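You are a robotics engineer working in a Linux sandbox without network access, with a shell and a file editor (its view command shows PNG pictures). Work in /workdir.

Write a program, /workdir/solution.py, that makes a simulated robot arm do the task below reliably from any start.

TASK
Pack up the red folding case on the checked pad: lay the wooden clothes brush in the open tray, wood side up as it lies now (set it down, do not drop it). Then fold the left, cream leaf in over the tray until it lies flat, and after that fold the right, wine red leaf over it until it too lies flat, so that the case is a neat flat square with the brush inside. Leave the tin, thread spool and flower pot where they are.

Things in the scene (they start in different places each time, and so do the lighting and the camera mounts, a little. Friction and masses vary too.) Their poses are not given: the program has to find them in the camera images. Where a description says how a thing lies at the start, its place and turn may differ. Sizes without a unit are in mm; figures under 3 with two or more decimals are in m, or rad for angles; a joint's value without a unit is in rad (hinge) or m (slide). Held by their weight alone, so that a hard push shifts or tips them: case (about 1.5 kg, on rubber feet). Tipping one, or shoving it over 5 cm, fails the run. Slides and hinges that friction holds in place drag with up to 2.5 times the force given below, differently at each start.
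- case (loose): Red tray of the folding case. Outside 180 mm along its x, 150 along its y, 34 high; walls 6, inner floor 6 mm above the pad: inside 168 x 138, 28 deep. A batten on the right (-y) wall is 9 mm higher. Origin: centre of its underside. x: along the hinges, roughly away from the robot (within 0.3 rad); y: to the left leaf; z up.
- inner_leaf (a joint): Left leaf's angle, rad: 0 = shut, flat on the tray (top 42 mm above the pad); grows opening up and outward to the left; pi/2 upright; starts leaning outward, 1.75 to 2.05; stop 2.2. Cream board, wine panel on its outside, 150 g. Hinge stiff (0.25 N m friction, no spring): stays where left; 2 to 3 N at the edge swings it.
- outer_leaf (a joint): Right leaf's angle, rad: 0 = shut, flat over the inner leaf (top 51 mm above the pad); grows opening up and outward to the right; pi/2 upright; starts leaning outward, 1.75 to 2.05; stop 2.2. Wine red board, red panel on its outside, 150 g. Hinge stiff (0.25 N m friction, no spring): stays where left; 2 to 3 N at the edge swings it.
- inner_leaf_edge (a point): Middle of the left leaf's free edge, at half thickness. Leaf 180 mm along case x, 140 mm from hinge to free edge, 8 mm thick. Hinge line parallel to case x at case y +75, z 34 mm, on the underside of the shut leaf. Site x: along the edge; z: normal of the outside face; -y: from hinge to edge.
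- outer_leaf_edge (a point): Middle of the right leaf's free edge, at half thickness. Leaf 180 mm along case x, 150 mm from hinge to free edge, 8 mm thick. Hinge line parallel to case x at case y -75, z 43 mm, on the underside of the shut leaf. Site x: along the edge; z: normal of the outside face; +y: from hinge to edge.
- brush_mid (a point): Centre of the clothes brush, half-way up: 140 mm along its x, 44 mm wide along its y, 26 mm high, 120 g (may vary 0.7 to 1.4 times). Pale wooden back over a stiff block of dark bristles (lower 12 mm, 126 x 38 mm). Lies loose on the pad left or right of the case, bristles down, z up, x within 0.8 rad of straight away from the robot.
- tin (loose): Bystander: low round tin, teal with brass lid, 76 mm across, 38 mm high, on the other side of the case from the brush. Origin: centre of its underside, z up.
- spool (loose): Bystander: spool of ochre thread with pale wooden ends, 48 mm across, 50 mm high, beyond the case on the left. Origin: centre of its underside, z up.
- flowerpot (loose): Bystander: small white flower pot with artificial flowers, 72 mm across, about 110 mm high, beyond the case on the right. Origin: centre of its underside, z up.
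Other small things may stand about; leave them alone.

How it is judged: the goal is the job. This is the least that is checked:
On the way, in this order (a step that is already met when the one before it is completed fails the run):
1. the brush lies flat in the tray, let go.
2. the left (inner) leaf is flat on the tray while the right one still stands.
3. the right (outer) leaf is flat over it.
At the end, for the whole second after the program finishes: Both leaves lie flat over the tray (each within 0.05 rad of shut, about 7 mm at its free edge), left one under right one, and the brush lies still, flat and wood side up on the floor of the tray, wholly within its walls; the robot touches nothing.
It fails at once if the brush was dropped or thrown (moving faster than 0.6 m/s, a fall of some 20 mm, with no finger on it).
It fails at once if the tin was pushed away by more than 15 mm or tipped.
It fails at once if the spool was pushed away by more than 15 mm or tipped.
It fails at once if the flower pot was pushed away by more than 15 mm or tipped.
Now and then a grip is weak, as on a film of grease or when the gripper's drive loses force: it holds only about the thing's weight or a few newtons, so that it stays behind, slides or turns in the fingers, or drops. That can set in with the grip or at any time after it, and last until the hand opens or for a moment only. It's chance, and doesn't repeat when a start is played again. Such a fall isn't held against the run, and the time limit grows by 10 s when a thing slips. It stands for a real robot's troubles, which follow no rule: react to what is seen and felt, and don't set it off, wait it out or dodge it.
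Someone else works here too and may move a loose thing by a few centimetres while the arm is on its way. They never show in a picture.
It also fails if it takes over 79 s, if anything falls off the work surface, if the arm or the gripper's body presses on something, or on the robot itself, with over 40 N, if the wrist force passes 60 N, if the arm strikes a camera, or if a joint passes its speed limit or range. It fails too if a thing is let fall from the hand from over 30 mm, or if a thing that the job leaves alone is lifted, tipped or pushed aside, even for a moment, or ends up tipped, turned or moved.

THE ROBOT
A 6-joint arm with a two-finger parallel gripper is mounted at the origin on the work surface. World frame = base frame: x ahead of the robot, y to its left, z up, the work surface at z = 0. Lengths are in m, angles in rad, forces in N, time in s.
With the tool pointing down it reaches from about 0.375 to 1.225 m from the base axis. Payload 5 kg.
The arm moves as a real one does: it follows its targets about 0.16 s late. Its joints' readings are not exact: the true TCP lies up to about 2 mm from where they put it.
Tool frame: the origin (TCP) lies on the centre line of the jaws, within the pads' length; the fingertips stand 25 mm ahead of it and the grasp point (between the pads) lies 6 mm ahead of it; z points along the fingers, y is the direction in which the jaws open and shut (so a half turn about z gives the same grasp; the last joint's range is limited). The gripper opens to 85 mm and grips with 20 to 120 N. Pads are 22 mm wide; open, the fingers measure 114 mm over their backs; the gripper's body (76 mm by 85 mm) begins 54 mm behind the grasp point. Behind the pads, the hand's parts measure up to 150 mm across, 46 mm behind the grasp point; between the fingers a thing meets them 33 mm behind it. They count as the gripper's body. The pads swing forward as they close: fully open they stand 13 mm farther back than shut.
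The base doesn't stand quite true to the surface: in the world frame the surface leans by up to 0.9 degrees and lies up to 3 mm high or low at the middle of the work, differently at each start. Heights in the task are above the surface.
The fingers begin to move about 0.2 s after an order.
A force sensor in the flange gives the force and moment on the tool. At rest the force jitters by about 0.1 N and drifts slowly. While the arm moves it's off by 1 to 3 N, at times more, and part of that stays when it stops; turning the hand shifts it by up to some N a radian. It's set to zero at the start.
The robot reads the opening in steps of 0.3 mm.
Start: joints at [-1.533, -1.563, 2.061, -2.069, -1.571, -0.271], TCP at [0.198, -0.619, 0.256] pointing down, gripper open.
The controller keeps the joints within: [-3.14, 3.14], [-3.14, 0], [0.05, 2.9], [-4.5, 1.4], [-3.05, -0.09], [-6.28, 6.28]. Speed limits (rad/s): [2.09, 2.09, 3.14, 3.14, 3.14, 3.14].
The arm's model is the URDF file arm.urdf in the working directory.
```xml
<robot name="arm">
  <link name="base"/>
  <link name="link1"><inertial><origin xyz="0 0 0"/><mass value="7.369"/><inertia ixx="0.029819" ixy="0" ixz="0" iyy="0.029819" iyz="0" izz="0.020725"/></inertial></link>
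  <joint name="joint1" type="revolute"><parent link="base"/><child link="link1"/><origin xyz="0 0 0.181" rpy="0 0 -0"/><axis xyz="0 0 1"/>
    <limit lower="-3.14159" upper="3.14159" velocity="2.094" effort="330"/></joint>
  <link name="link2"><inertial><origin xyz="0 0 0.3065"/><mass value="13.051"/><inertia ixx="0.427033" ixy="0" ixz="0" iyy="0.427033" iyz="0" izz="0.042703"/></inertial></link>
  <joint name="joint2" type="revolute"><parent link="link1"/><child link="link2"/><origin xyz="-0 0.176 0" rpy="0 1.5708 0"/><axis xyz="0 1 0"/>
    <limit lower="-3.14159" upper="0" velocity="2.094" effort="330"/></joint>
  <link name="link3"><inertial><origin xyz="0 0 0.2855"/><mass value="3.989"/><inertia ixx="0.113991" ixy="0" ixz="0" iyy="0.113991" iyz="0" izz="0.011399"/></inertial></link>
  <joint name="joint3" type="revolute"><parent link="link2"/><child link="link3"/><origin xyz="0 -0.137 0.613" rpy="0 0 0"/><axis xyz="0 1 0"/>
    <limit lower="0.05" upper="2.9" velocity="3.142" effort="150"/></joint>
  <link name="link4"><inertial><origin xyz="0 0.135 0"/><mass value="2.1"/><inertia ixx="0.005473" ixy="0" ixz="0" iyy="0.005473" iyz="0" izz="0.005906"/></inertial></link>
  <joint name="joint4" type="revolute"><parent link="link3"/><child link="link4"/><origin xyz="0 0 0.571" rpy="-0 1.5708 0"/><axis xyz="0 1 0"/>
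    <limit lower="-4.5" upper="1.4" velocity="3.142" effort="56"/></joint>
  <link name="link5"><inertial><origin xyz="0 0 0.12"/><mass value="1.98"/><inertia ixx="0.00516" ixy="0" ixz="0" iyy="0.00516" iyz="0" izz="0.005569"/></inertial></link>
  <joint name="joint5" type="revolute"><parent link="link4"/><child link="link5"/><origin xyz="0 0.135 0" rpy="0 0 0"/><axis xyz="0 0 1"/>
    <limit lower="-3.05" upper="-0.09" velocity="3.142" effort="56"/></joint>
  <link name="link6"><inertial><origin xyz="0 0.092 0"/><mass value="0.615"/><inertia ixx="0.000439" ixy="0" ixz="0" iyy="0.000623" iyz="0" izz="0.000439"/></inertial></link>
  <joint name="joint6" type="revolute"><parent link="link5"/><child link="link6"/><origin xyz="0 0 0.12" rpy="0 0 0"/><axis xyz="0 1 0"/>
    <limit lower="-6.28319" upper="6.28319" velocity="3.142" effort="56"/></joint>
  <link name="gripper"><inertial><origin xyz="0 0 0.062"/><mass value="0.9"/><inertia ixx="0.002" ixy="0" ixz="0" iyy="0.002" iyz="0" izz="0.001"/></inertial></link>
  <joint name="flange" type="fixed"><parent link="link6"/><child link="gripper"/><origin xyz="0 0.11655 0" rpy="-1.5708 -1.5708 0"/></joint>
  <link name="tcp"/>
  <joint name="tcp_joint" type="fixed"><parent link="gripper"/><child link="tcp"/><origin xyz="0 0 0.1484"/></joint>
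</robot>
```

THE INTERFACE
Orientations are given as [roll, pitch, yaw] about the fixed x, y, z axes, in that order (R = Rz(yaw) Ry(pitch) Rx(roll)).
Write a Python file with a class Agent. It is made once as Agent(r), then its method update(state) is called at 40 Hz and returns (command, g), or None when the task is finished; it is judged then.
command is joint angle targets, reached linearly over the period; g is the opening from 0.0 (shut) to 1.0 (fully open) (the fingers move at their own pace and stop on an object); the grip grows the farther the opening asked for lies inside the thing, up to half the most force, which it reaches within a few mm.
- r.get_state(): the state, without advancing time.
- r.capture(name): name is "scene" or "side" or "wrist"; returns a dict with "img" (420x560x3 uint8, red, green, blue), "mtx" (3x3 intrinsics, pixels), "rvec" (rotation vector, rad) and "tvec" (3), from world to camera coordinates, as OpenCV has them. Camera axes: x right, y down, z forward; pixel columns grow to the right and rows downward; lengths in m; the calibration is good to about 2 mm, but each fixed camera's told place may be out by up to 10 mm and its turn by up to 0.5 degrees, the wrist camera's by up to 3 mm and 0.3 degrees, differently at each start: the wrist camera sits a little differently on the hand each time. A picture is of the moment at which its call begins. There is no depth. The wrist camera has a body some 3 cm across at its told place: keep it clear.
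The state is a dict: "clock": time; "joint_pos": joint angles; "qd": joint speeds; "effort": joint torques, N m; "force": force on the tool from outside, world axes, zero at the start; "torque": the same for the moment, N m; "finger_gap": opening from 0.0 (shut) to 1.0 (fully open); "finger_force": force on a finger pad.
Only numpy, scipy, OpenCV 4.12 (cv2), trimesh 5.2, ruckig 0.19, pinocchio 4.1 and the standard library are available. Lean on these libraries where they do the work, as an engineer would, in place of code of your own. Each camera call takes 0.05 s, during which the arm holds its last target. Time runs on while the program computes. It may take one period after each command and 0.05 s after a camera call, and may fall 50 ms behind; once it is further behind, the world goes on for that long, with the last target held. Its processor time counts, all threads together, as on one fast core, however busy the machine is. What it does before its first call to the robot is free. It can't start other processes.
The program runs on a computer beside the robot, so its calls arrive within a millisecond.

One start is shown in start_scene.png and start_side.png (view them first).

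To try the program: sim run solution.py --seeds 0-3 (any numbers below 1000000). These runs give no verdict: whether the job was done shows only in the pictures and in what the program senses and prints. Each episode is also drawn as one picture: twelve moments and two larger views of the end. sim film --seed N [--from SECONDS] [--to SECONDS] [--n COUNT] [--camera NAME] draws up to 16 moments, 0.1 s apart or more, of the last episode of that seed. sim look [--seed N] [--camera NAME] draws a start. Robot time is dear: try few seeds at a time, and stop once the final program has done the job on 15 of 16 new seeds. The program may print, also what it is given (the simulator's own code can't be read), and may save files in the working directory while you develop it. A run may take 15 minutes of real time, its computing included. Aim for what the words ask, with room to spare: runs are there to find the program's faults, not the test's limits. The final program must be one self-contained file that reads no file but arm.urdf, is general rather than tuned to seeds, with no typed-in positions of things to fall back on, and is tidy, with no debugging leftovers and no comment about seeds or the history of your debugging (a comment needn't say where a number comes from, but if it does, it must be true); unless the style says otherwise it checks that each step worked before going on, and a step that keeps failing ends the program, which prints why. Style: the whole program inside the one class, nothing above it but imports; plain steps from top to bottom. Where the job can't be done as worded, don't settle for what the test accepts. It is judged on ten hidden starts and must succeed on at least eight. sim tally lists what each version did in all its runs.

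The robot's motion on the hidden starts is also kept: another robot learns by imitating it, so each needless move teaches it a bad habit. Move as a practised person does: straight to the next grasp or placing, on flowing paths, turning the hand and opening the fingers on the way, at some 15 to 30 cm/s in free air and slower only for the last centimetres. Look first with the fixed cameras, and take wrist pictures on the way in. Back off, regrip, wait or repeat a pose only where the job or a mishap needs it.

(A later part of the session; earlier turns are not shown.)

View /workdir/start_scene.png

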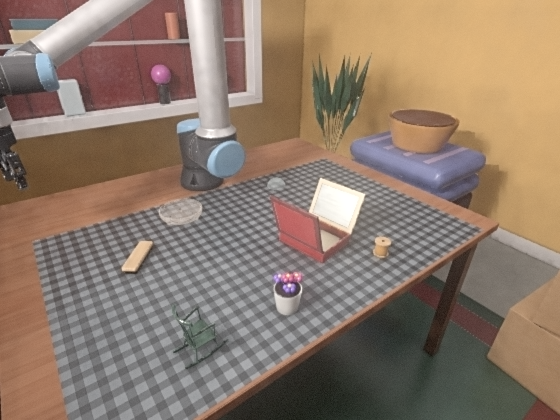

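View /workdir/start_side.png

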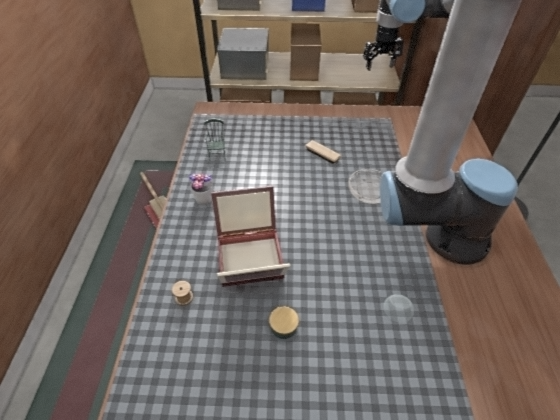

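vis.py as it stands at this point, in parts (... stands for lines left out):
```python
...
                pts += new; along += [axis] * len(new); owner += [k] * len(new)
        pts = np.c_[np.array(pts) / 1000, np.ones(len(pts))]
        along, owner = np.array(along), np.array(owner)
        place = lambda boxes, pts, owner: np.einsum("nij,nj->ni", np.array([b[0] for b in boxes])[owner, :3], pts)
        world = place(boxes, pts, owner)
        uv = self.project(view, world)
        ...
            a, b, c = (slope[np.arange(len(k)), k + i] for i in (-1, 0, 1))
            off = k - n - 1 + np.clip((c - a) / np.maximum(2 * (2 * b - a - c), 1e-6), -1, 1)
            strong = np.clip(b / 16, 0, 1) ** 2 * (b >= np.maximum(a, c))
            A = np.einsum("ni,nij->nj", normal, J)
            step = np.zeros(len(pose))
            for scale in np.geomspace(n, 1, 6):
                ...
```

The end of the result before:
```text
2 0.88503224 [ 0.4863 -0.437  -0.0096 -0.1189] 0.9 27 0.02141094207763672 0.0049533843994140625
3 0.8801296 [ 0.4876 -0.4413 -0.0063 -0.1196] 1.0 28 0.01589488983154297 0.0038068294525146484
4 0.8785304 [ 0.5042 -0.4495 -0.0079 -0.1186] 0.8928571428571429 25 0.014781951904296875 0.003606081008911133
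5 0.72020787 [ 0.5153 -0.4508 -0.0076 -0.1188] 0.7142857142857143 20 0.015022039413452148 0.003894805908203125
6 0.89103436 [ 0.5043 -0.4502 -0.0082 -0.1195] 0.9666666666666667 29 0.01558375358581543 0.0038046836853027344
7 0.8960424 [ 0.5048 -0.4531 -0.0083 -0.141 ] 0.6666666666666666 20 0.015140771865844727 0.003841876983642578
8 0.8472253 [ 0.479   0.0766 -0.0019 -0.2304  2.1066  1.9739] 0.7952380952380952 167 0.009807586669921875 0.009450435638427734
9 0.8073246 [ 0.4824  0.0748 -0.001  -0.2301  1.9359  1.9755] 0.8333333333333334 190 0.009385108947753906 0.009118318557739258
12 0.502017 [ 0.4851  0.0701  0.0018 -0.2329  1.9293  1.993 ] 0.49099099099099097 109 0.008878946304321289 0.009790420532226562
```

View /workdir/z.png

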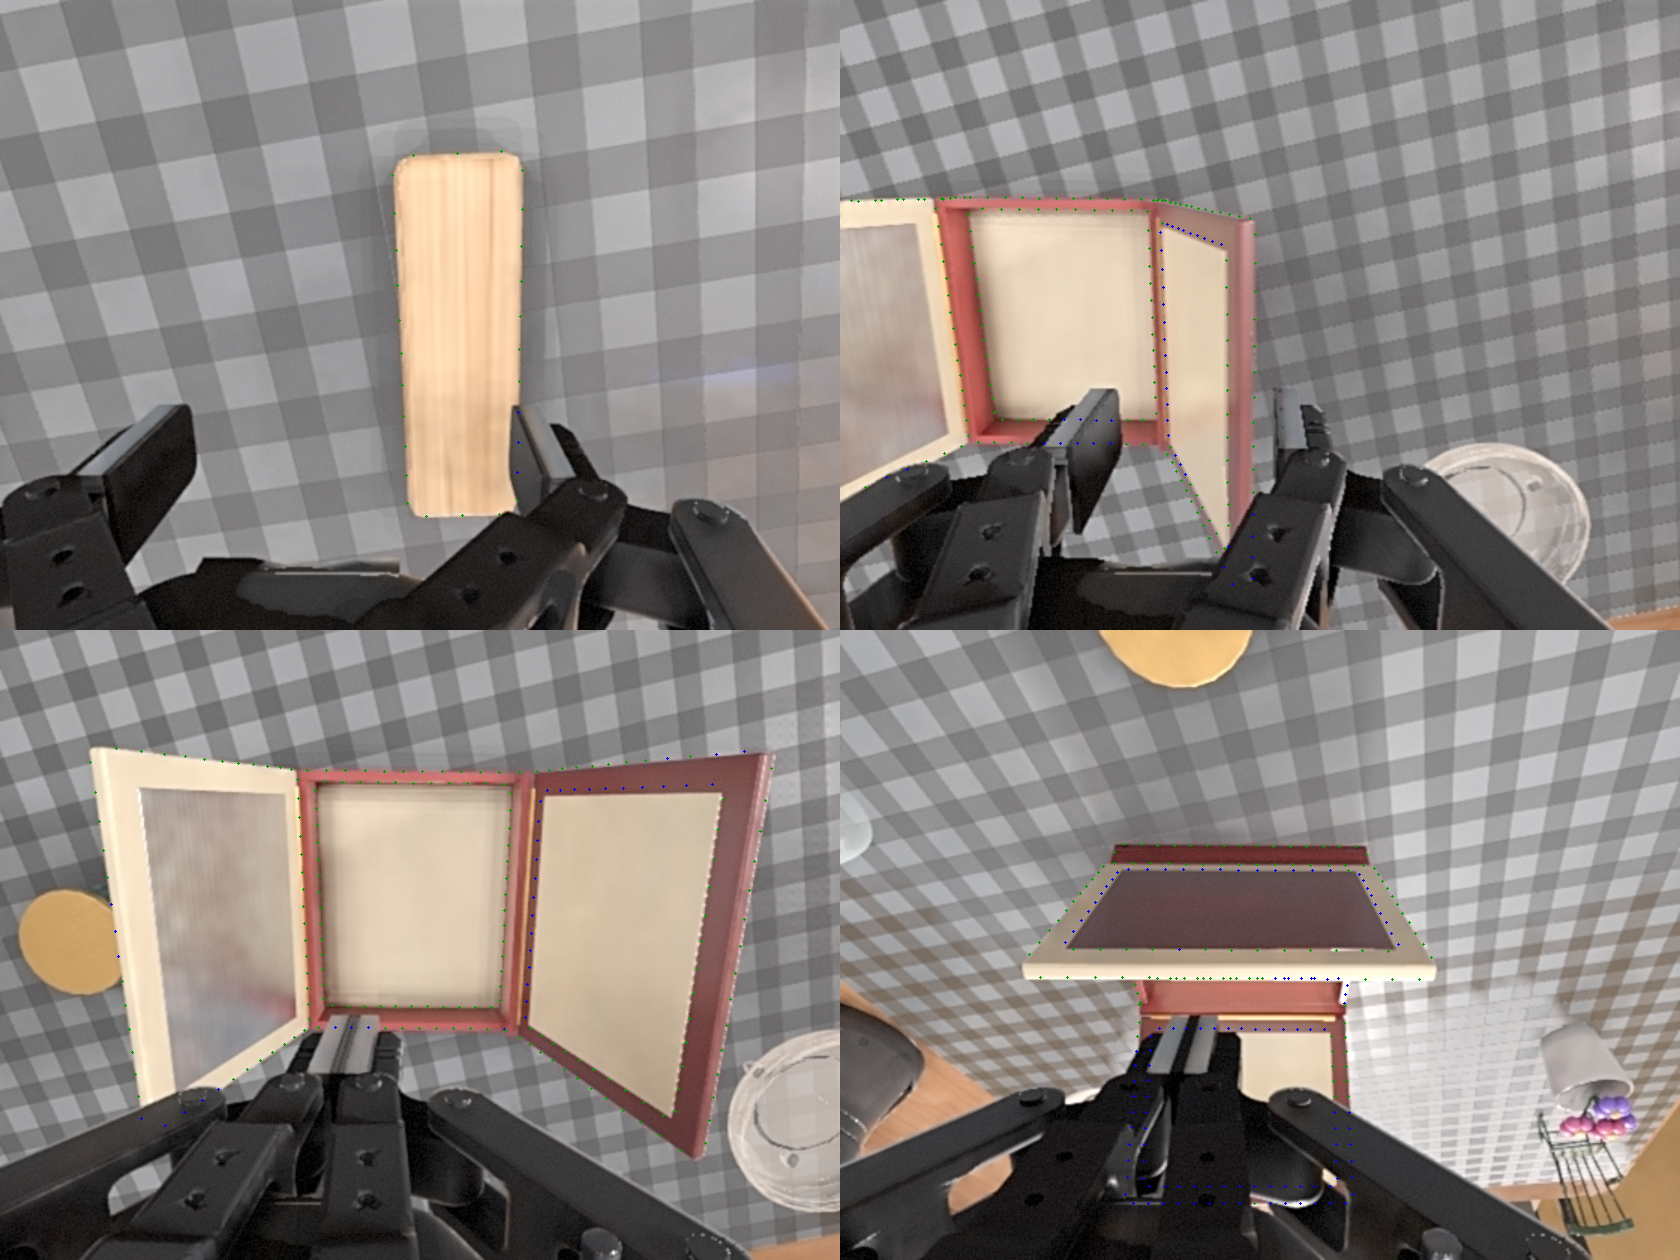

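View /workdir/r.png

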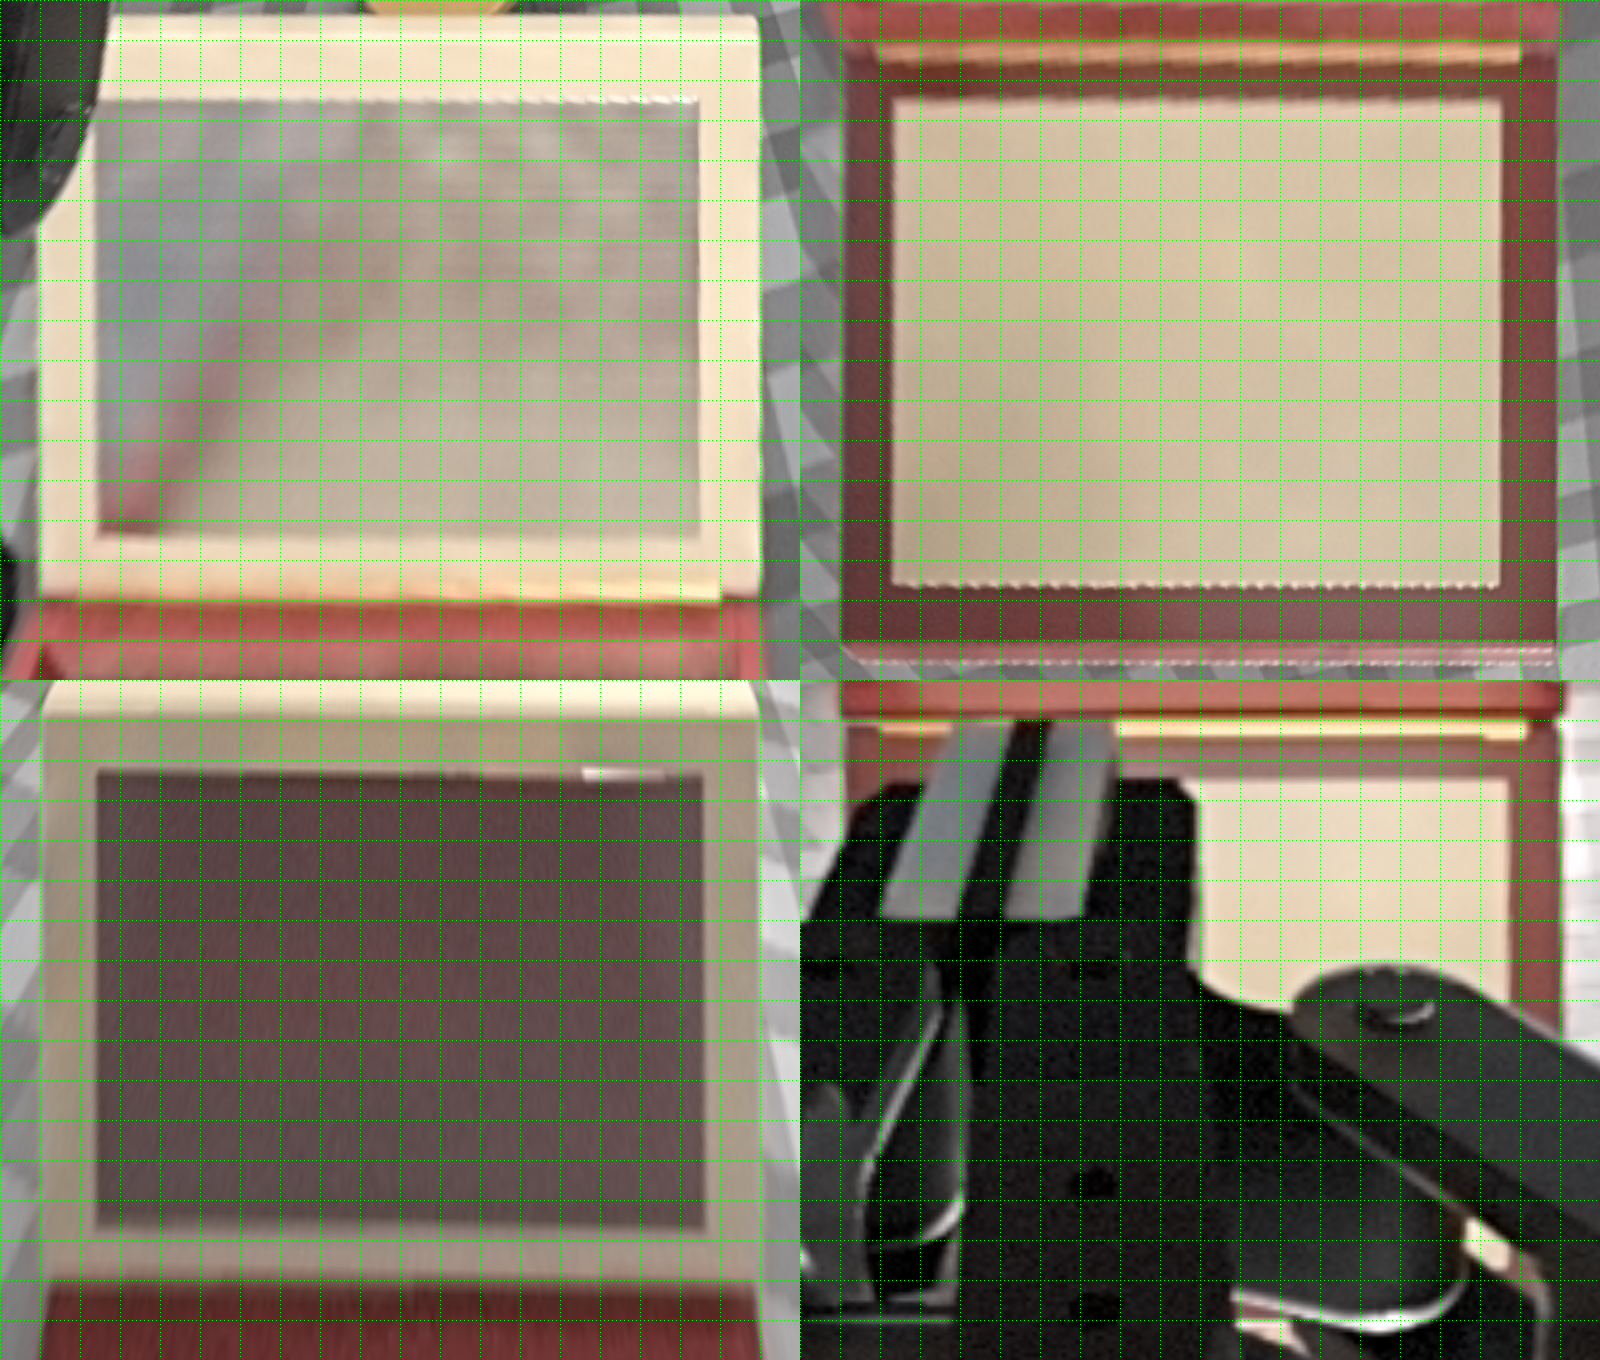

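```bash
cd /workdir; cat > solution.py <<'E'
import itertools
from types import SimpleNamespace

import cv2
import numpy as np
import pinocchio as pin
from scipy.interpolate import BPoly


class Agent:
    """Lays the brush in the tray, then folds the left and the right leaf over it.

    Poses, in the world frame:
      hand   x, y, z of the shut fingertips, lean about x, lean about y, heading
      case   x, y, z, heading, left leaf's angle, right leaf's angle
      brush  x, y, z of its centre, heading, pitch, roll
    The steps are generators that yield one command per control period.
    """

    LEFT, RIGHT = 1, -1                                 # sign of the leaf's side along case y
    LEAF = {LEFT: SimpleNamespace(name="left", angle=4, hinge_z=0.034, length=0.140),
            RIGHT: SimpleNamespace(name="right", angle=5, hinge_z=0.043, length=0.150)}
    FLOOR = 0.006                                       # the tray's floor above the pad
    BRUSH_MID = 0.013                                   # the brush's centre above its underside
    TIP = 0.025                                         # shut fingertips ahead of the TCP
    GRASP_DEPTH = 0.007                                 # shut fingertips below the brush's centre
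    OVER_LEAVES = 0.225                                 # fingertip height that clears both leaves
    KEEP_OUT = np.array([0.19, 0.245])                  # half size of the open case plus the hand
    OPEN, RELEASE, GRIP, SHUT = 1.0, 0.72, 0.3, 0.0     # finger openings
    FAST, MEDIUM, SLOW, CREEP = 0.28, 0.18, 0.08, 0.015  # m/s
    TURN_RATE = 1.3                                     # rad/s
    BLEND = 0.35                                        # s over which corners of a path are rounded
    LAG = 0.16                                          # s by which the arm follows its targets
    TRIES = 4

    # Materials and their rough tints (red - green, green - blue); ANY is never matched.
    GREY, RED, CREAM, WOOD, ANY = range(5)
    TINT = np.array([[0, 0], [50, 3], [10, 20], [35, 40], [np.nan, np.nan]])

    def __init__(self, r):
        cv2.setNumThreads(1)
        self.r = r
        self.arm = pin.buildModelFromUrdf("arm.urdf")
        self.arm_data = self.arm.createData()
        self.tcp = self.arm.getFrameId("tcp")
        self.steps = self.job()

    def update(self, state):
        self.state = state
        try:
            return next(self.steps, None)
        except RuntimeError as reason:
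            print("Stopped:", reason)
            return None

    # ---------------------------------------------------------------- the job

    def job(self):
        self.q = np.array(self.state["joint_pos"])
        self.opening = self.OPEN
        self.hold_here()
        yield from self.pack_brush()
        yield from self.shut_leaf(self.LEFT)
        yield from self.shut_leaf(self.RIGHT)
        yield from self.settle()
        print("Done: the brush is in the tray and both leaves lie flat.")

    def pack_brush(self):
        for _ in range(self.TRIES):
            yield from self.survey()
            if (yield from self.grasp_brush()) and (yield from self.carry_brush()) and (yield from self.lay_brush()):
                return
            yield from self.let_go()
        raise RuntimeError("could not get the brush into the tray")

    def survey(self):
        """Find the case and the brush with the fixed cameras."""
        views = [self.view(name) for name in ("scene", "side")]
        self.case, cases = self.find_case(views)
        self.brush = self.find_brush(views, cases)
        if self.brush is None:
            raise RuntimeError("cannot see the brush lying wood side up on the pad")
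        yield self.command()

    def grasp_brush(self):
        """Swoop down on the brush, looking twice on the way in, and grip it across its middle."""
        self.opening = self.OPEN
        self.move(self.arch(self.beside_case(self.over_brush(0.11))), self.FAST)
        yield from self.follow(early=0.12)
        if not (yield from self.look_at_brush()):
            return False
        self.move([self.over_brush(0.045)], 0.13)
        yield from self.follow(early=0.1)
        if not (yield from self.look_at_brush()):
            return False
        self.move([self.over_brush(0.04), self.over_brush(0)], self.SLOW)
        if not (yield from self.follow(early=-0.1, limit=12)):
            print("The fingers met something on the way down.")
            return False
        self.opening = self.GRIP
        yield from self.wait(1.5, lambda: self.state["finger_force"] > 15)
        yield from self.wait(0.1)
        if not self.holding():
            print("The grip missed the brush.")
            return False
        self.in_hand = np.linalg.inv(self.hand_frame()) @ self.brush_frame(self.brush)
        return True

    def carry_brush(self):
        """Lift the brush over the near leaf, to a point above the tray."""
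        self.move([self.goal() + [0, 0, 0.025, 0, 0, 0]], 0.12)
        self.move([self.beside_case(self.goal() + [0, 0, 0.04, 0, 0, 0])], self.MEDIUM)
        side = np.sign(self.in_case(self.goal())[1])
        self.move(self.arch(self.at_case(0, 0.04 * side, self.OVER_LEAVES)), self.FAST)
        return (yield from self.follow(early=0.12, check=self.holding))

    def lay_brush(self):
        """Lower the brush between the leaves until the floor is felt, let go and check."""
        view = yield from self.glance()
        if not self.check_grip(view):
            return False
        self.track_case(view, self.brush_boxes(self.brush))
        self.move(self.curve(self.goal(), self.over_tray(0.19), self.over_tray(0.09)), self.MEDIUM)
        if not (yield from self.follow(early=0.12, limit=15, check=self.holding)):
            return False
        view = yield from self.glance()
        if not self.check_grip(view):
            return False
        self.track_case(view, self.brush_boxes(self.brush))
        self.move([self.over_tray(0.025)], 0.15)
        self.move([self.over_tray(0.005)], self.SLOW)
        if not (yield from self.follow(limit=15, check=self.holding)):
            return False
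        if not (yield from self.touch_down(self.over_tray(-0.008))):
            print("The tray's floor was not felt.")
        self.brush = self.brush_pose(self.hand_frame() @ self.in_hand)
        self.opening = self.RELEASE
        yield from self.wait(1.0, lambda: self.state["finger_gap"] > 0.6)
        self.move([self.goal() + [0, 0, 0.025, 0, 0, 0]], 0.12)
        self.move([self.at_case(0, 0, 0.15)], 0.22)
        yield from self.follow(early=0.1)
        return self.brush_in_tray((yield from self.glance()))

    def let_go(self):
        """After a mishap: open the hand and rise clear."""
        self.brake()
        self.opening = self.OPEN
        yield from self.wait(0.4)
        self.move([self.goal() + [0, 0, max(0, 0.12 - self.goal()[2]), 0, 0, 0]], self.MEDIUM)
        yield from self.settle()

    def shut_leaf(self, side):
        """Reach over a leaf and sweep it shut with the fingertips on its outside."""
        leaf = self.LEAF[side]
        self.opening = self.SHUT
        for _ in range(self.TRIES):
            # The fingertips spiral in towards the hinge, so that their drag holds the case down.
            angle = self.case[leaf.angle]
            outside = self.at_leaf(side, angle, leaf.length - 0.005, 0.03)
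            behind = self.at_leaf(side, angle, leaf.length - 0.018, 0.012)
            angles = np.linspace(angle, 0.05, 41)
            sweep = np.array([self.at_leaf(side, a, leaf.length - 0.035 + 0.008 * a, 0) for a in angles])
            rise, crest = self.goal(), outside.copy()
            rise[2] = crest[2] = max(rise[2], outside[2] + 0.075)
            rise[5] = (rise[5] + crest[5]) / 2
            self.move(self.curve(self.goal(), rise, crest, outside), 0.22)
            self.move([behind], 0.12)
            self.move(sweep[angles > 0.25], 0.15)
            self.move(sweep[angles <= 0.25], self.SLOW)
            if (yield from self.follow(limit=25)):
                yield from self.touch_down(self.at_leaf(side, 0, leaf.length - 0.035, -0.008))
            self.move([self.goal() + [0, 0, 0.015, 0, 0, 0]], 0.12)
            self.move([self.at_case(0, 0, 0.17, turn=np.pi / 2)], 0.22)
            yield from self.follow(early=0.1)
            view = yield from self.glance()
            if self.leaf_is_flat(view, side):
                return
            print(f"The {leaf.name} leaf still stands at {self.case[leaf.angle]:.2f} rad.")
        raise RuntimeError(f"the {leaf.name} leaf will not lie flat")

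    # ---------------------------------------------------------------- checks

    def holding(self):
        return 0.42 < self.state["finger_gap"] < 0.6

    def look_at_brush(self):
        """Find the lying brush again in a wrist picture, in case it has been moved."""
        view = yield from self.glance()
        others = self.case_boxes(self.case)
        spots, score, headings = self.brush_map(view, self.wood_map(view, others), self.brush[:3], 0.17)
        best = score.argmax()
        guess = np.r_[spots[best], headings[best], 0, 0]
        pose, support = self.refine(view, self.brush_boxes, guess, [0.02, 0.02, 0.01, 0.2, 0.003, 0.003], others)
        if support < 0.5:
            print("The brush is not where it was expected.")
            return False
        self.brush = pose
        return True

    def check_grip(self, view):
        """Measure how the brush sits between the fingers."""
        guess = self.brush_pose(view.hand @ self.in_hand)
        pose, support = self.refine(view, self.brush_boxes, guess, [0.01, 0.01, 0.01, 0.05, 0.1, 0.01])
        if support < 0.5:
            print("The brush has shifted in the fingers.")
            return False
        self.brush = pose
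        self.in_hand = np.linalg.inv(view.hand) @ self.brush_frame(pose)
        return True

    def track_case(self, view, others=()):
        """Update the case's pose from a wrist picture, in case it has been moved."""
        span = np.arange(-0.048, 0.049, 0.008)
        _, guess = self.search(view, self.case_boxes, self.case, self.grid(span, span, 0, [-0.12, 0, 0.12], 0, 0),
                               0.008, others)
        fits = [self.refine(view, self.case_boxes, start, [0.02, 0.02, 0.005, 0.1, 0.03, 0.03], others)
                for start in (self.case, guess)]
        pose, support = max(fits, key=lambda fit: fit[1])
        if support > 0.4:
            self.case = pose

    def brush_in_tray(self, view):
        pose, support = self.refine(view, self.brush_boxes, self.brush, [0.01, 0.01, 0.01, 0.1, 0.05, 0.01],
                                    self.case_boxes(self.case))
        self.brush = pose
        self.track_case(view, self.brush_boxes(pose))
        return support > 0.4

    def leaf_is_flat(self, view, side):
        index = self.LEAF[side].angle
        fits = []
        for angle in (0, 0.25):
            guess = self.case.copy()
            guess[index] = angle
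            slack = np.array([0.02, 0.02, 0.005, 0.1, 0.01, 0.01])
            slack[index] = 0.2
            fits.append(self.refine(view, self.case_boxes, guess, slack))
        self.case, support = max(fits, key=lambda fit: fit[1])
        return support > 0.4 and self.case[index] < 0.04

    # ---------------------------------------------------------------- places for the hand

    @staticmethod
    def frame(xyz, roll=0.0, pitch=0.0, yaw=0.0):
        T = np.eye(4)
        T[:3, :3] = pin.rpy.rpyToMatrix(roll, pitch, yaw)
        T[:3, 3] = xyz
        return T

    def case_frame(self, case):
        return self.frame(case[:3], yaw=case[3])

    def leaf_frame(self, case, side, angle):
        """Origin on the hinge, z along the normal of the outside face."""
        return self.case_frame(case) @ self.frame([0, side * 0.075, self.LEAF[side].hinge_z], roll=-side * angle)

    def brush_frame(self, brush):
        return self.frame(brush[:3], brush[5], brush[4], brush[3])

    @staticmethod
    def brush_pose(T):
        return np.r_[T[:3, 3], pin.rpy.matrixToRpy(T[:3, :3])[::-1]]

    @staticmethod
    def hand_pose(T):
        axis = np.cross([0, 0, -1], T[:3, 2])
        lean = axis / np.sinc(np.arccos(min(1, -T[2, 2])) / np.pi)
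        upright = pin.exp3(-lean) @ T[:3, :3]
        return np.r_[T[:3, 3], lean[:2], np.arctan2(upright[1, 0], upright[0, 0])]

    def in_case(self, pose):
        return (pose[..., :3] - self.case[:3]) @ self.case_frame(self.case)[:3, :3]

    def at_case(self, x, y, z, turn=0.0):
        return np.r_[(self.case_frame(self.case) @ [x, y, z, 1])[:3], 0, 0, self.case[3] + turn]

    def beside_case(self, pose):
        """The pose, shifted sideways as far as the hand needs to pass a leaf's edge."""
        x, y, z = self.in_case(pose)
        if abs(x) < self.KEEP_OUT[0] and abs(y) < self.KEEP_OUT[1]:
            return np.r_[self.at_case(x, np.sign(y) * self.KEEP_OUT[1], z)[:3], pose[3:]]
        return pose

    def over_brush(self, height):
        x, y, z, heading = self.brush[:4]
        outward = np.arctan2(y, x)
        heading = outward + (heading - outward + np.pi / 2) % np.pi - np.pi / 2
        return np.array([x, y, z - self.GRASP_DEPTH + height, 0, 0, heading])

    def over_tray(self, height):
        """Hand pose that holds the brush level, this high over the middle of the tray's floor."""
        T = self.case_frame(self.case) @ self.frame([0, 0, self.FLOOR + self.BRUSH_MID + height])
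        if self.in_hand[0, 0] < 0:
            T = T @ self.frame([0, 0, 0], yaw=np.pi)
        return self.hand_pose(T @ np.linalg.inv(self.in_hand))

    def at_leaf(self, side, angle, radius, gap):
        """Hand pose with the fingertips' leading corner at a gap from a leaf's outside.

        The jaws stand along the hinge, with the camera on the left, and the hand leans
        outward further than the leaf does, so that only its tips touch.
        """
        T = self.leaf_frame(self.case, side, angle)
        corner = (T @ [0, -side * radius, 0.008 + gap, 1])[:3]
        lean = -side * 0.3 * angle * T[:3, 0]
        tip = corner + pin.exp3(lean) @ self.case_frame(self.case)[:3, 1] * side * 0.011
        return np.r_[tip, lean[:2], self.case[3] + np.pi / 2]

    # ---------------------------------------------------------------- motion

    @staticmethod
    def curve(*controls):
        return BPoly(np.array(controls)[:, None], [0, 1])(np.linspace(0, 1, 25)[1:])

    def arch(self, goal):
        """Path to a pose that rises and sinks in quarter ellipses and stays high near the case."""
        start = self.goal()
        s = (1 - np.cos(np.linspace(0, np.pi, 80))) / 2
        path = start + s[:, None] * (goal - start)
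        middle = (start[:2] + goal[:2]) / 2
        bow = max(0, 0.47 / np.linalg.norm(middle) - 1)     # keeps the hand far enough from the base
        path[:, :2] += np.outer(4 * s * (1 - s), bow * middle)
        near = s[np.all(abs(self.in_case(path)[:, :2]) < self.KEEP_OUT - 0.002, axis=1)]
        top = max(start[2], goal[2], self.case[2] + self.OVER_LEAVES if len(near) else 0)
        rise, sink = (near[0], 1 - near[-1]) if len(near) else (1, 1)
        path[:, 2] = top
        for end, part in ((start, s / max(rise, 0.01)), (goal, (1 - s) / max(sink, 0.01))):
            path[:, 2] -= (top - end[2]) * (1 - np.sqrt(1 - (1 - np.minimum(part, 1)) ** 2))
        run = np.r_[0, np.cumsum(np.linalg.norm(np.diff(path[:, :3], axis=0), axis=1))] + 1e-9
        path[:, 3:] = start[3:] + np.outer(run / run[-1], goal[3:] - start[3:])
        return path

    def goal(self):
        return self.poses[-1].copy()

    def move(self, path, speed):
        """Queue a path behind those already queued."""
        if self.times[-1] < self.state["clock"]:
            self.times.append(self.state["clock"])
            self.poses.append(self.goal())
        for pose in path:
            step = pose - self.poses[-1]
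            duration = max(np.linalg.norm(step[:3]) / speed, np.linalg.norm(step[3:]) / self.TURN_RATE, 1e-4)
            self.times.append(self.times[-1] + duration)
            self.poses.append(pose)

    def queued(self, times):
        return np.array([np.interp(times, self.times, axis) for axis in np.array(self.poses).T])

    def brake(self):
        """Drop the rest of the queue, which brings the hand to a smooth stop."""
        now = self.state["clock"]
        keep = np.searchsorted(self.times, now)
        self.times, self.poses = self.times[:keep] + [now], self.poses[:keep] + [self.queued(now)]

    def hold_here(self):
        """Stop at once, where the hand is now."""
        self.times, self.poses = [self.state["clock"]], [self.hand_pose(self.hand_frame())]

    def follow(self, early=0.0, limit=25, check=lambda: True):
        """Run the queue until shortly before its end; False if the force limit or the check stops it."""
        rest = np.array(self.state["force"])
        while self.state["clock"] < self.times[-1] - early:
            yield self.command()
            if np.linalg.norm(self.state["force"] - rest) > limit:
                self.hold_here()
                return False
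            if not check():
                self.brake()
                return False
        return True

    def touch_down(self, lowest):
        """Creep down until a firm support is felt."""
        self.move([lowest], self.CREEP)
        felt = [self.state["force"][2]]
        while self.state["clock"] < self.times[-1] + self.BLEND:
            yield self.command()
            felt.append(self.state["force"][2])
            if felt[-1] > np.median(felt) + 5:
                self.hold_here()
                return True
        return False

    def wait(self, seconds, until=lambda: False):
        end = self.state["clock"] + seconds
        while self.state["clock"] < end and not until():
            yield self.command()

    def settle(self):
        yield from self.follow(early=-self.BLEND - self.LAG)

    def hand_frame(self, q=None):
        q = self.state["joint_pos"] if q is None else q
        pin.framesForwardKinematics(self.arm, self.arm_data, np.asarray(q))
        return self.arm_data.oMf[self.tcp].homogeneous @ self.frame([0, 0, self.TIP])

    def command(self, ahead=0.0):
        """Joint targets for the queued path, averaged over the last BLEND seconds."""
        window = np.hanning(31)
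        pose = self.queued(self.state["clock"] + ahead - np.linspace(0, self.BLEND, 31)) @ window / window.sum()
        R = pin.exp3(np.r_[pose[3:5], 0]) @ pin.rpy.rpyToMatrix(np.pi, 0, pose[5])
        for _ in range(3):
            T = self.hand_frame(self.q)
            error = np.r_[pose[:3] - T[:3, 3] - self.TIP * (R[:, 2] - T[:3, 2]), pin.log3(R @ T[:3, :3].T)]
            J = pin.computeFrameJacobian(self.arm, self.arm_data, self.q, self.tcp, pin.LOCAL_WORLD_ALIGNED)
            self.q = self.q + np.linalg.solve(J.T @ J + 1e-6 * np.eye(6), J.T @ error)
        return self.q, self.opening

    # ---------------------------------------------------------------- shapes
    # A shape is a list of boxes: (frame, low corner in mm, high corner in mm, material).

    def case_boxes(self, case):
        tray = self.case_frame(case)
        left, right = self.leaf_frame(case, self.LEFT, case[4]), self.leaf_frame(case, self.RIGHT, case[5])
        return [(tray, (-90, -75, 0), (-84, 75, 34), self.RED), (tray, (84, -75, 0), (90, 75, 34), self.RED),
                (tray, (-90, 69, 0), (90, 75, 34), self.RED), (tray, (-90, -75, 0), (90, -69, 43), self.RED),
                (tray, (-84, -69, 0), (84, 69, 6), self.CREAM),
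                (left, (-90, -140, 0), (90, 0, 8), self.CREAM),
                (left, (-76, -126, 8), (76, -14, 8.3), self.RED),       # outside panel
                (left, (-75, -125, -0.3), (75, -15, 0), self.ANY),      # mirror
                (left, (-80, -3, -3), (80, 3, 3), self.ANY),            # hinge pin
                (right, (-90, 0, 0), (90, 150, 8), self.RED),
                (right, (-76, 14, -0.3), (76, 136, 0), self.CREAM)]     # lining

    def brush_boxes(self, brush):
        """The wooden back, a little low to allow for its rounded edges, and the bristles."""
        T = self.brush_frame(brush)
        return [(T, (-70, -22, -1), (70, 22, 11), self.WOOD), (T, (-63, -19, -13), (63, 19, -1), self.GREY)]

    def hand_boxes(self, T):
        half = 42.5 * self.state["finger_gap"]
        return [(T, (-13, half - 1, -50), (13, half + 16, 1), self.ANY),
                (T, (-13, -half - 16, -50), (13, 1 - half, 1), self.ANY),
                (T, (-20, half - 12, -90), (20, 75, -38), self.ANY),
                (T, (-20, -75, -90), (20, 12 - half, -38), self.ANY),
                (T, (-20, -40, -90), (20, 40, -72), self.ANY)]

    # ---------------------------------------------------------------- pictures

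    def view(self, name):
        shot = self.r.capture(name)
        rgb = shot["img"].astype(np.float32)
        R, t = cv2.Rodrigues(np.asarray(shot["rvec"], float))[0], np.ravel(shot["tvec"])
        K, hand = np.asarray(shot["mtx"]), self.hand_frame()
        return SimpleNamespace(rgb=rgb, tint=cv2.transform(rgb, np.float32([[1, -1, 0], [0, 1, -1]])),
                               P=K @ np.c_[R, t], eye=-R.T @ t, focal=K[0, 0], hand=hand, blind=self.hand_boxes(hand))

    def glance(self):
        """A wrist picture on the move; the target before it leads, as the arm holds it meanwhile."""
        yield self.command(ahead=0.025)
        return self.view("wrist")

    @staticmethod
    def project(view, points):
        h = points @ view.P[:, :3].T + view.P[:, 3]
        return h[..., :2] / np.maximum(h[..., 2:], 1e-3)

    @staticmethod
    def sample(image, uv):
        return cv2.remap(image, uv.astype(np.float32), None, cv2.INTER_LINEAR)

    @staticmethod
    def grid(*axes):
        return np.stack(np.meshgrid(*axes), -1).reshape(-1, len(axes))

    def top_view(self, view, image, centre, half, cell):
        """The image resampled on a level square; returns the cells' places too."""
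        span = np.arange(-half, half, cell)
        spots = centre + self.grid(span, span, 0)
        return spots, self.sample(image, self.project(view, spots).reshape(len(span), len(span), 2))

    def pad_mask(self, view):
        """The checked pad: the hull of the largest colourless, strongly patterned patch."""
        light = np.log(view.rgb[..., 1] + 20)
        pattern = cv2.blur(abs(light - cv2.blur(light, (11, 11))), (11, 11))
        checks = np.uint8((pattern > 0.04) & (abs(view.tint).max(2) < 12))
        checks = cv2.morphologyEx(checks, cv2.MORPH_OPEN, np.ones((15, 15), np.uint8))
        patches = cv2.findContours(checks, cv2.RETR_EXTERNAL, cv2.CHAIN_APPROX_SIMPLE)[0]
        if not patches:
            raise RuntimeError("cannot see the checked pad")
        return cv2.fillConvexPoly(np.zeros_like(light), cv2.convexHull(max(patches, key=cv2.contourArea)), 1)

    def shape_mask(self, view, boxes):
        mask = np.zeros(view.tint.shape[:2], np.float32)
        for T, low, high, _ in boxes:
            corners = self.grid(*zip(low, high)) / 1000 @ T[:3, :3].T + T[:3, 3]
            if (corners @ view.P[2, :3] + view.P[2, 3]).min() > 0.01:
                cv2.fillConvexPoly(mask, cv2.convexHull(self.project(view, corners).astype(np.int32)), 1)
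        return cv2.dilate(mask, np.ones((7, 7), np.uint8))

    def find_case(self, views):
        """Start from the reddest patch of the pad and fit the case in each view; returns their mean too."""
        fits = []
        for view in views:
            red = np.clip(view.tint[..., 0] - 1.5 * abs(view.tint[..., 1]) - 8, 0, 20) * self.pad_mask(view)
            spots, top = self.top_view(view, red, [0.7, 0, 0.05], 0.6, 0.01)
            x, y, _ = spots[cv2.GaussianBlur(top, (0, 0), 7).argmax()]
            span = np.arange(-0.12, 0.121, 0.01)
            shifts = self.grid(span, span, 0, [-0.05, 0.05], 0, 0)
            _, pose = max((self.search(view, self.case_boxes, np.array([x, y, 0, heading, 1.9, 1.9]), shifts, 0.01)
                           for heading in np.arange(-0.4, 0.41, 0.2)), key=lambda fit: fit[0])
            span, swing = [-0.006, 0, 0.006], np.linspace(-0.2, 0.2, 7)
            shifts = self.grid(span, span, 0, [-0.05, 0, 0.05], swing, swing)
            _, pose = self.search(view, self.case_boxes, pose, shifts, 0.006)
            fits.append(self.refine(view, self.case_boxes, pose, [0.03, 0.03, 0.005, 0.2, 0.2, 0.2]))
        good = [pose for pose, support in fits if support > max(0.5, max(fit[1] for fit in fits) - 0.2)]
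        if not good:
            raise RuntimeError("cannot see the open case")
        mean = np.mean(good, axis=0)
        return mean, [pose if support > 0.5 else mean for pose, support in fits]

    def wood_map(self, view, others):
        red, yellow = view.tint[..., 0], view.tint[..., 1]
        return np.clip((red + yellow - 12) / 14, 0, 1) * (yellow > 0.3 * red) * (1 - self.shape_mask(view, others))

    def brush_map(self, view, wood, centre, half, hidden=None):
        """For each place on a level square: how well a lying brush explains the wood there, and its heading."""
        spots, top = self.top_view(view, wood, centre + [0, 0, 0.008], half, 0.006)
        x, y = np.meshgrid(*[np.arange(-17, 18) * 6] * 2)
        headings, scores = np.arange(-8, 8) * np.pi / 16, []
        for heading in headings:
            along = abs(x * np.cos(heading) + y * np.sin(heading))
            across = abs(y * np.cos(heading) - x * np.sin(heading))
            inside = (along < 70) & (across < 22)
            ring = (along < 90) & (across < 45) & ~inside
            scores.append(cv2.filter2D(top, -1, np.float32(inside / inside.sum() - ring / ring.sum())))
        return spots - [0, 0, 0.008], np.max(scores, 0), headings[np.argmax(scores, 0)].ravel()

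    def find_brush(self, views, cases):
        """The place that looks most like the brush in one view while the other does not gainsay it."""
        centre = np.r_[self.case[:2], self.BRUSH_MID]
        maps, agreement = [], []
        for view, case in zip(views, cases):
            boxes = self.case_boxes(case)
            maps.append(self.brush_map(view, self.wood_map(view, boxes) * self.pad_mask(view), centre, 0.65))
            blocked = 1 - self.top_view(view, 1 - self.shape_mask(view, boxes + view.blind), centre, 0.65, 0.006)[1]
            agreement.append(cv2.dilate(maps[-1][1] + 0.8 * cv2.blur(blocked, (13, 13)), np.ones((7, 7), np.uint8)))
        scores = np.array([score * np.minimum(other, 0.8) for (_, score, _), other in zip(maps, agreement[::-1])])
        camera, best = np.unravel_index(scores.argmax(), (2, scores[0].size))
        spots, _, headings = maps[camera]
        return np.r_[spots[best], headings[best], 0, 0] if scores.max() > 0.3 else None

    # ---------------------------------------------------------------- fitting shapes to colour edges

    def cast(self, view, uv, boxes):
        """Depth and material of the nearest box behind each pixel."""
        T = np.array([box[0] for box in boxes])
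        low, high = (np.array([box[k] for box in boxes])[:, :, None] / 1000 for k in (1, 2))
        back = T[:, :3, :3].transpose(0, 2, 1)
        eye = back @ (view.eye - T[:, :3, 3])[:, :, None]
        ray = back @ np.linalg.solve(view.P[:, :3], np.c_[uv, np.ones(len(uv))].T) + 1e-12
        a, b = (low - eye) / ray, (high - eye) / ray
        near, far = np.minimum(a, b).max(1), np.maximum(a, b).min(1)
        near[(near > far) | (far < 0)] = np.inf
        depth = near.min(0)
        return depth, np.where(np.isfinite(depth), np.array([box[3] for box in boxes])[near.argmin(0)], self.GREY)

    def outline(self, view, shape, pose, others):
        """Visible colour edges of a shape: pixels, normals, steps of tint, and the pixels' Jacobian."""
        boxes = shape(pose)
        rows = []
        for index, (_, low, high, material) in enumerate(boxes):
            for axis in range(3 if material != self.ANY else 0):
                spans = [(a, b) if b - a > 1 else (a,) for a, b in zip(low, high)]
                count = int((high[axis] - low[axis]) / (7 if material == self.WOOD else 14))
                spans[axis] = np.linspace(low[axis], high[axis], 2 * count + 1)[1::2]
                rows += itertools.product(*spans, [1000], [axis], [index])
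        rows = np.array(rows)
        points, along, owner = rows[:, :4] / 1000, rows[:, 4].astype(int), rows[:, 5].astype(int)

        def place(pose, points):
            return np.einsum("nij,nj->ni", np.array([box[0] for box in shape(pose)])[owner, :3], points)

        world = place(pose, points)
        uv, depth = self.project(view, world), world @ view.P[2, :3] + view.P[2, 3]
        tangent = self.project(view, place(pose, points + 1e-3 * np.eye(4)[along])) - uv
        normal = tangent[:, ::-1] * [1, -1] / (np.linalg.norm(tangent, axis=1)[:, None] + 1e-9)
        hits = self.cast(view, np.r_[uv + normal, uv - normal], boxes + list(others) + view.blind)
        front, materials = (hit.reshape(2, -1) for hit in hits)
        step = self.TINT[materials[0]] - self.TINT[materials[1]]
        size = np.linalg.norm(step, axis=1)
        inside = np.all((uv > 6) & (uv < np.array(view.tint.shape[1::-1]) - 6), axis=1)
        seen = (size > 0) & inside & (depth > 0.03) & (depth < front.max(0) + 0.002)
        J = np.stack([self.project(view, place(pose + 1e-4 * e, points)) - uv for e in np.eye(6)], -1) / 1e-4
        return uv[seen], normal[seen], np.float32(step[seen] / size[seen, None]), J[seen]

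    def search(self, view, shape, pose, shifts, width, others=()):
        """The best of some shifts of a pose, and its score, with edges blurred to a width in m."""
        uv, normal, tint, J = self.outline(view, shape, pose, others)
        if len(uv) < 10:
            return 0, pose
        pixels = width * view.focal / np.linalg.norm(pose[:3] - view.eye)
        soft = cv2.blur(view.tint, (2 * int(pixels / 2) + 1,) * 2)
        at = uv[:, None] + (J @ shifts.T).transpose(0, 2, 1)
        jump = self.sample(soft, at + pixels * normal[:, None]) - self.sample(soft, at - pixels * normal[:, None])
        scores = np.clip((jump @ tint[:, :, None])[..., 0] / 15, -1, 1).mean(0)
        return scores.max(), pose + shifts[scores.argmax()]

    def refine(self, view, shape, guess, slack, others=()):
        """Robust least-squares fit near a guess; returns the pose and the share of its edges found."""
        pose, stiffness = guess, np.array(slack) ** -2.0
        for reach in (0.012, 0.006, 0.003):
            uv, normal, tint, J = self.outline(view, shape, pose, others)
            if len(uv) < 10:
                return guess, 0
            n = max(3, int(reach * view.focal / np.linalg.norm(pose[:3] - view.eye)))
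            across = uv[:, None] + np.arange(-n - 3, n + 4)[:, None] * normal[:, None]
            line = (self.sample(view.tint, across) @ tint[:, :, None])[..., 0]
            slope = line[:, 4:] + line[:, 3:-1] - line[:, 1:-3] - line[:, :-4]
            peak = slope[:, 1:-1].argmax(1) + 1
            a, b, c = (slope[np.arange(len(uv)), peak + i] for i in (-1, 0, 1))
            offset = peak - n - 1 + np.clip((c - a) / np.maximum(2 * (2 * b - a - c), 1e-6), -1, 1)
            strength = np.clip(b / 16, 0, 1) ** 2 * (b >= np.maximum(a, c))
            A, step = np.einsum("ni,nij->nj", normal, J), np.zeros(6)
            for scale in np.geomspace(n, 1.5, 6):
                weight = strength / (1 + ((offset - A @ step) / scale) ** 2) ** 2 / 4
                step = np.linalg.solve(A.T @ (weight[:, None] * A) + np.diag(stiffness),
                                       A.T @ (weight * offset) + stiffness * (guess - pose))
            pose = pose + step
        return pose, np.mean((strength > 0.2) & (abs(offset - A @ step) < 2))
E
cat > off.py <<'E'
import pickle,numpy as np,cv2,time,glob,sys
from solution import Agent
np.set_printoptions(precision=3,suppress=True,linewidth=200)
class R:
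    def capture(s,n): return s.d[n]
r=R(); A=Agent(r); ims=[]
for f in sorted(glob.glob('data/a*.pkl')):
    r.d=pickle.load(open(f,'rb')); A.state=r.d['state']; t=time.process_time()
    vs=[A.view(n) for n in ('scene','side')]
    A.case,cs=A.find_case(vs); b=A.find_brush(vs,cs)
    print(f[5:8],A.case,'d',cs[0]-cs[1],'b',None if b is None else (b[[0,1,3]],A.in_case(b)[:2]),'%.2f'%(time.process_time()-t))
    for v in vs:
        im=(v.rgb[...,::-1]*(.4+.6*A.pad_mask(v))[...,None]).astype(np.uint8)
        if b is not None:
            c=A.project(v,(A.brush_frame(b)@np.array([[-.07,-.022,.01,1],[.07,-.022,.01,1],[.07,.022,.01,1],[-.07,.022,.01,1]]).T).T[:,:3])
            cv2.polylines(im,[c.astype(np.int32)],True,(0,255,0),2)
        ims.append(cv2.resize(im,None,fx=.42,fy=.42,interpolation=cv2.INTER_AREA))
cv2.imwrite('z.png',np.vstack([np.hstack(ims[i*8:i*8+8]) for i in range(len(ims)//8)]))
E
OMP_NUM_THREADS=1 python off.py
```

View /workdir/z.png

```text
a00 [ 0.574 -0.062 -0.    -0.197  2.067  1.956] d [-0.015 -0.003  0.005  0.195  0.178 -0.087] b (array([ 0.524, -0.268,  0.982]), array([-0.009, -0.212])) 0.47
a01 [ 0.574 -0.057 -0.002  0.272  1.834  1.893] d [ 0.003  0.001 -0.001 -0.01   0.014 -0.008] b (array([ 0.482, -0.407, -0.589]), array([-0.183, -0.312])) 0.46
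a02 [ 0.49   0.083  0.001 -0.238  1.922  1.959] d [-0.017 -0.006  0.005  0.03   0.049  0.038] b (array([ 0.506, -0.435, -0.196]), array([ 0.138, -0.5  ])) 0.44
a03 [0.45  0.015 0.    0.021 1.789 1.894] d [ 0.005 -0.009 -0.002 -0.022  0.007 -0.002] b (array([ 0.358,  0.373, -0.589]), array([-0.084,  0.36 ])) 0.44
a04 [ 0.61  -0.052  0.001 -0.241  1.948  1.846] d [-0.017  0.002  0.006  0.013  0.052 -0.003] b (array([ 0.512, -0.3  ,  0.393]), array([-0.036, -0.264])) 0.42
a05 [ 0.638 -0.097 -0.    -0.132  1.76   1.872] d [-0.004 -0.008  0.003  0.005  0.045 -0.017] b (array([ 0.57 , -0.267,  0.589]), array([-0.045, -0.177])) 0.51
a06 [ 0.554  0.083  0.004 -0.075  2.055  1.981] d [-0.003 -0.006  0.004  0.001  0.048 -0.062] b (array([ 0.414,  0.369, -0.785]), array([-0.161,  0.275])) 0.31
a07 [ 0.511 -0.081  0.005 -0.149  1.861  2.01 ] d [0. 0. 0. 0. 0. 0.] b (array([0.491, 0.313, 0.   ]), array([-0.078,  0.387])) 0.29
a08 [ 0.59  -0.037 -0.001  0.158  1.982  1.898] d [ 0.02   0.006 -0.003 -0.045 -0.017 -0.049] b (array([0.42 , 0.321, 0.   ]), array([-0.112,  0.38 ])) 0.31
a09 [ 0.557  0.02  -0.003  0.169  1.892  2.003] d [-0.012 -0.01   0.003 -0.037 -0.112  0.034] b (array([ 0.495,  0.408, -0.196]), array([0.004, 0.393])) 0.31
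a10 [ 0.517 -0.077  0.004 -0.209  1.928  1.782] d [ 0.005 -0.007  0.005 -0.027  0.043 -0.022] b (array([0.545, 0.281, 0.785]), array([-0.047,  0.356])) 0.31
a11 [ 0.552 -0.057 -0.    -0.28   1.779  2.054] d [-0.015 -0.019 -0.     0.238  0.111 -0.203] b (array([ 0.502, -0.263,  0.196]), array([ 0.009, -0.212])) 0.33
a12 [ 0.631  0.075  0.    -0.201  1.839  1.826] d [ 0.003 -0.009 -0.005 -0.022 -0.017 -0.044] b (array([0.509, 0.307, 0.196]), array([-0.166,  0.203])) 0.30
a13 [ 0.523  0.039  0.003 -0.138  1.777  2.038] d [ 0.005 -0.002 -0.001 -0.011  0.016 -0.051] b (array([ 0.521, -0.239,  0.589]), array([ 0.036, -0.276])) 0.31
a14 [0.551 0.053 0.001 0.214 1.945 1.932] d [-0.013  0.007  0.001 -0.026  0.002 -0.009] b (array([0.399, 0.393, 0.589]), array([-0.076,  0.365])) 0.30
a15 [ 0.524  0.068  0.001 -0.283  1.914  1.811] d [ 0.009 -0.011  0.005 -0.006  0.029  0.007] b (array([0.528, 0.288, 0.982]), array([-0.058,  0.212])) 0.31
```

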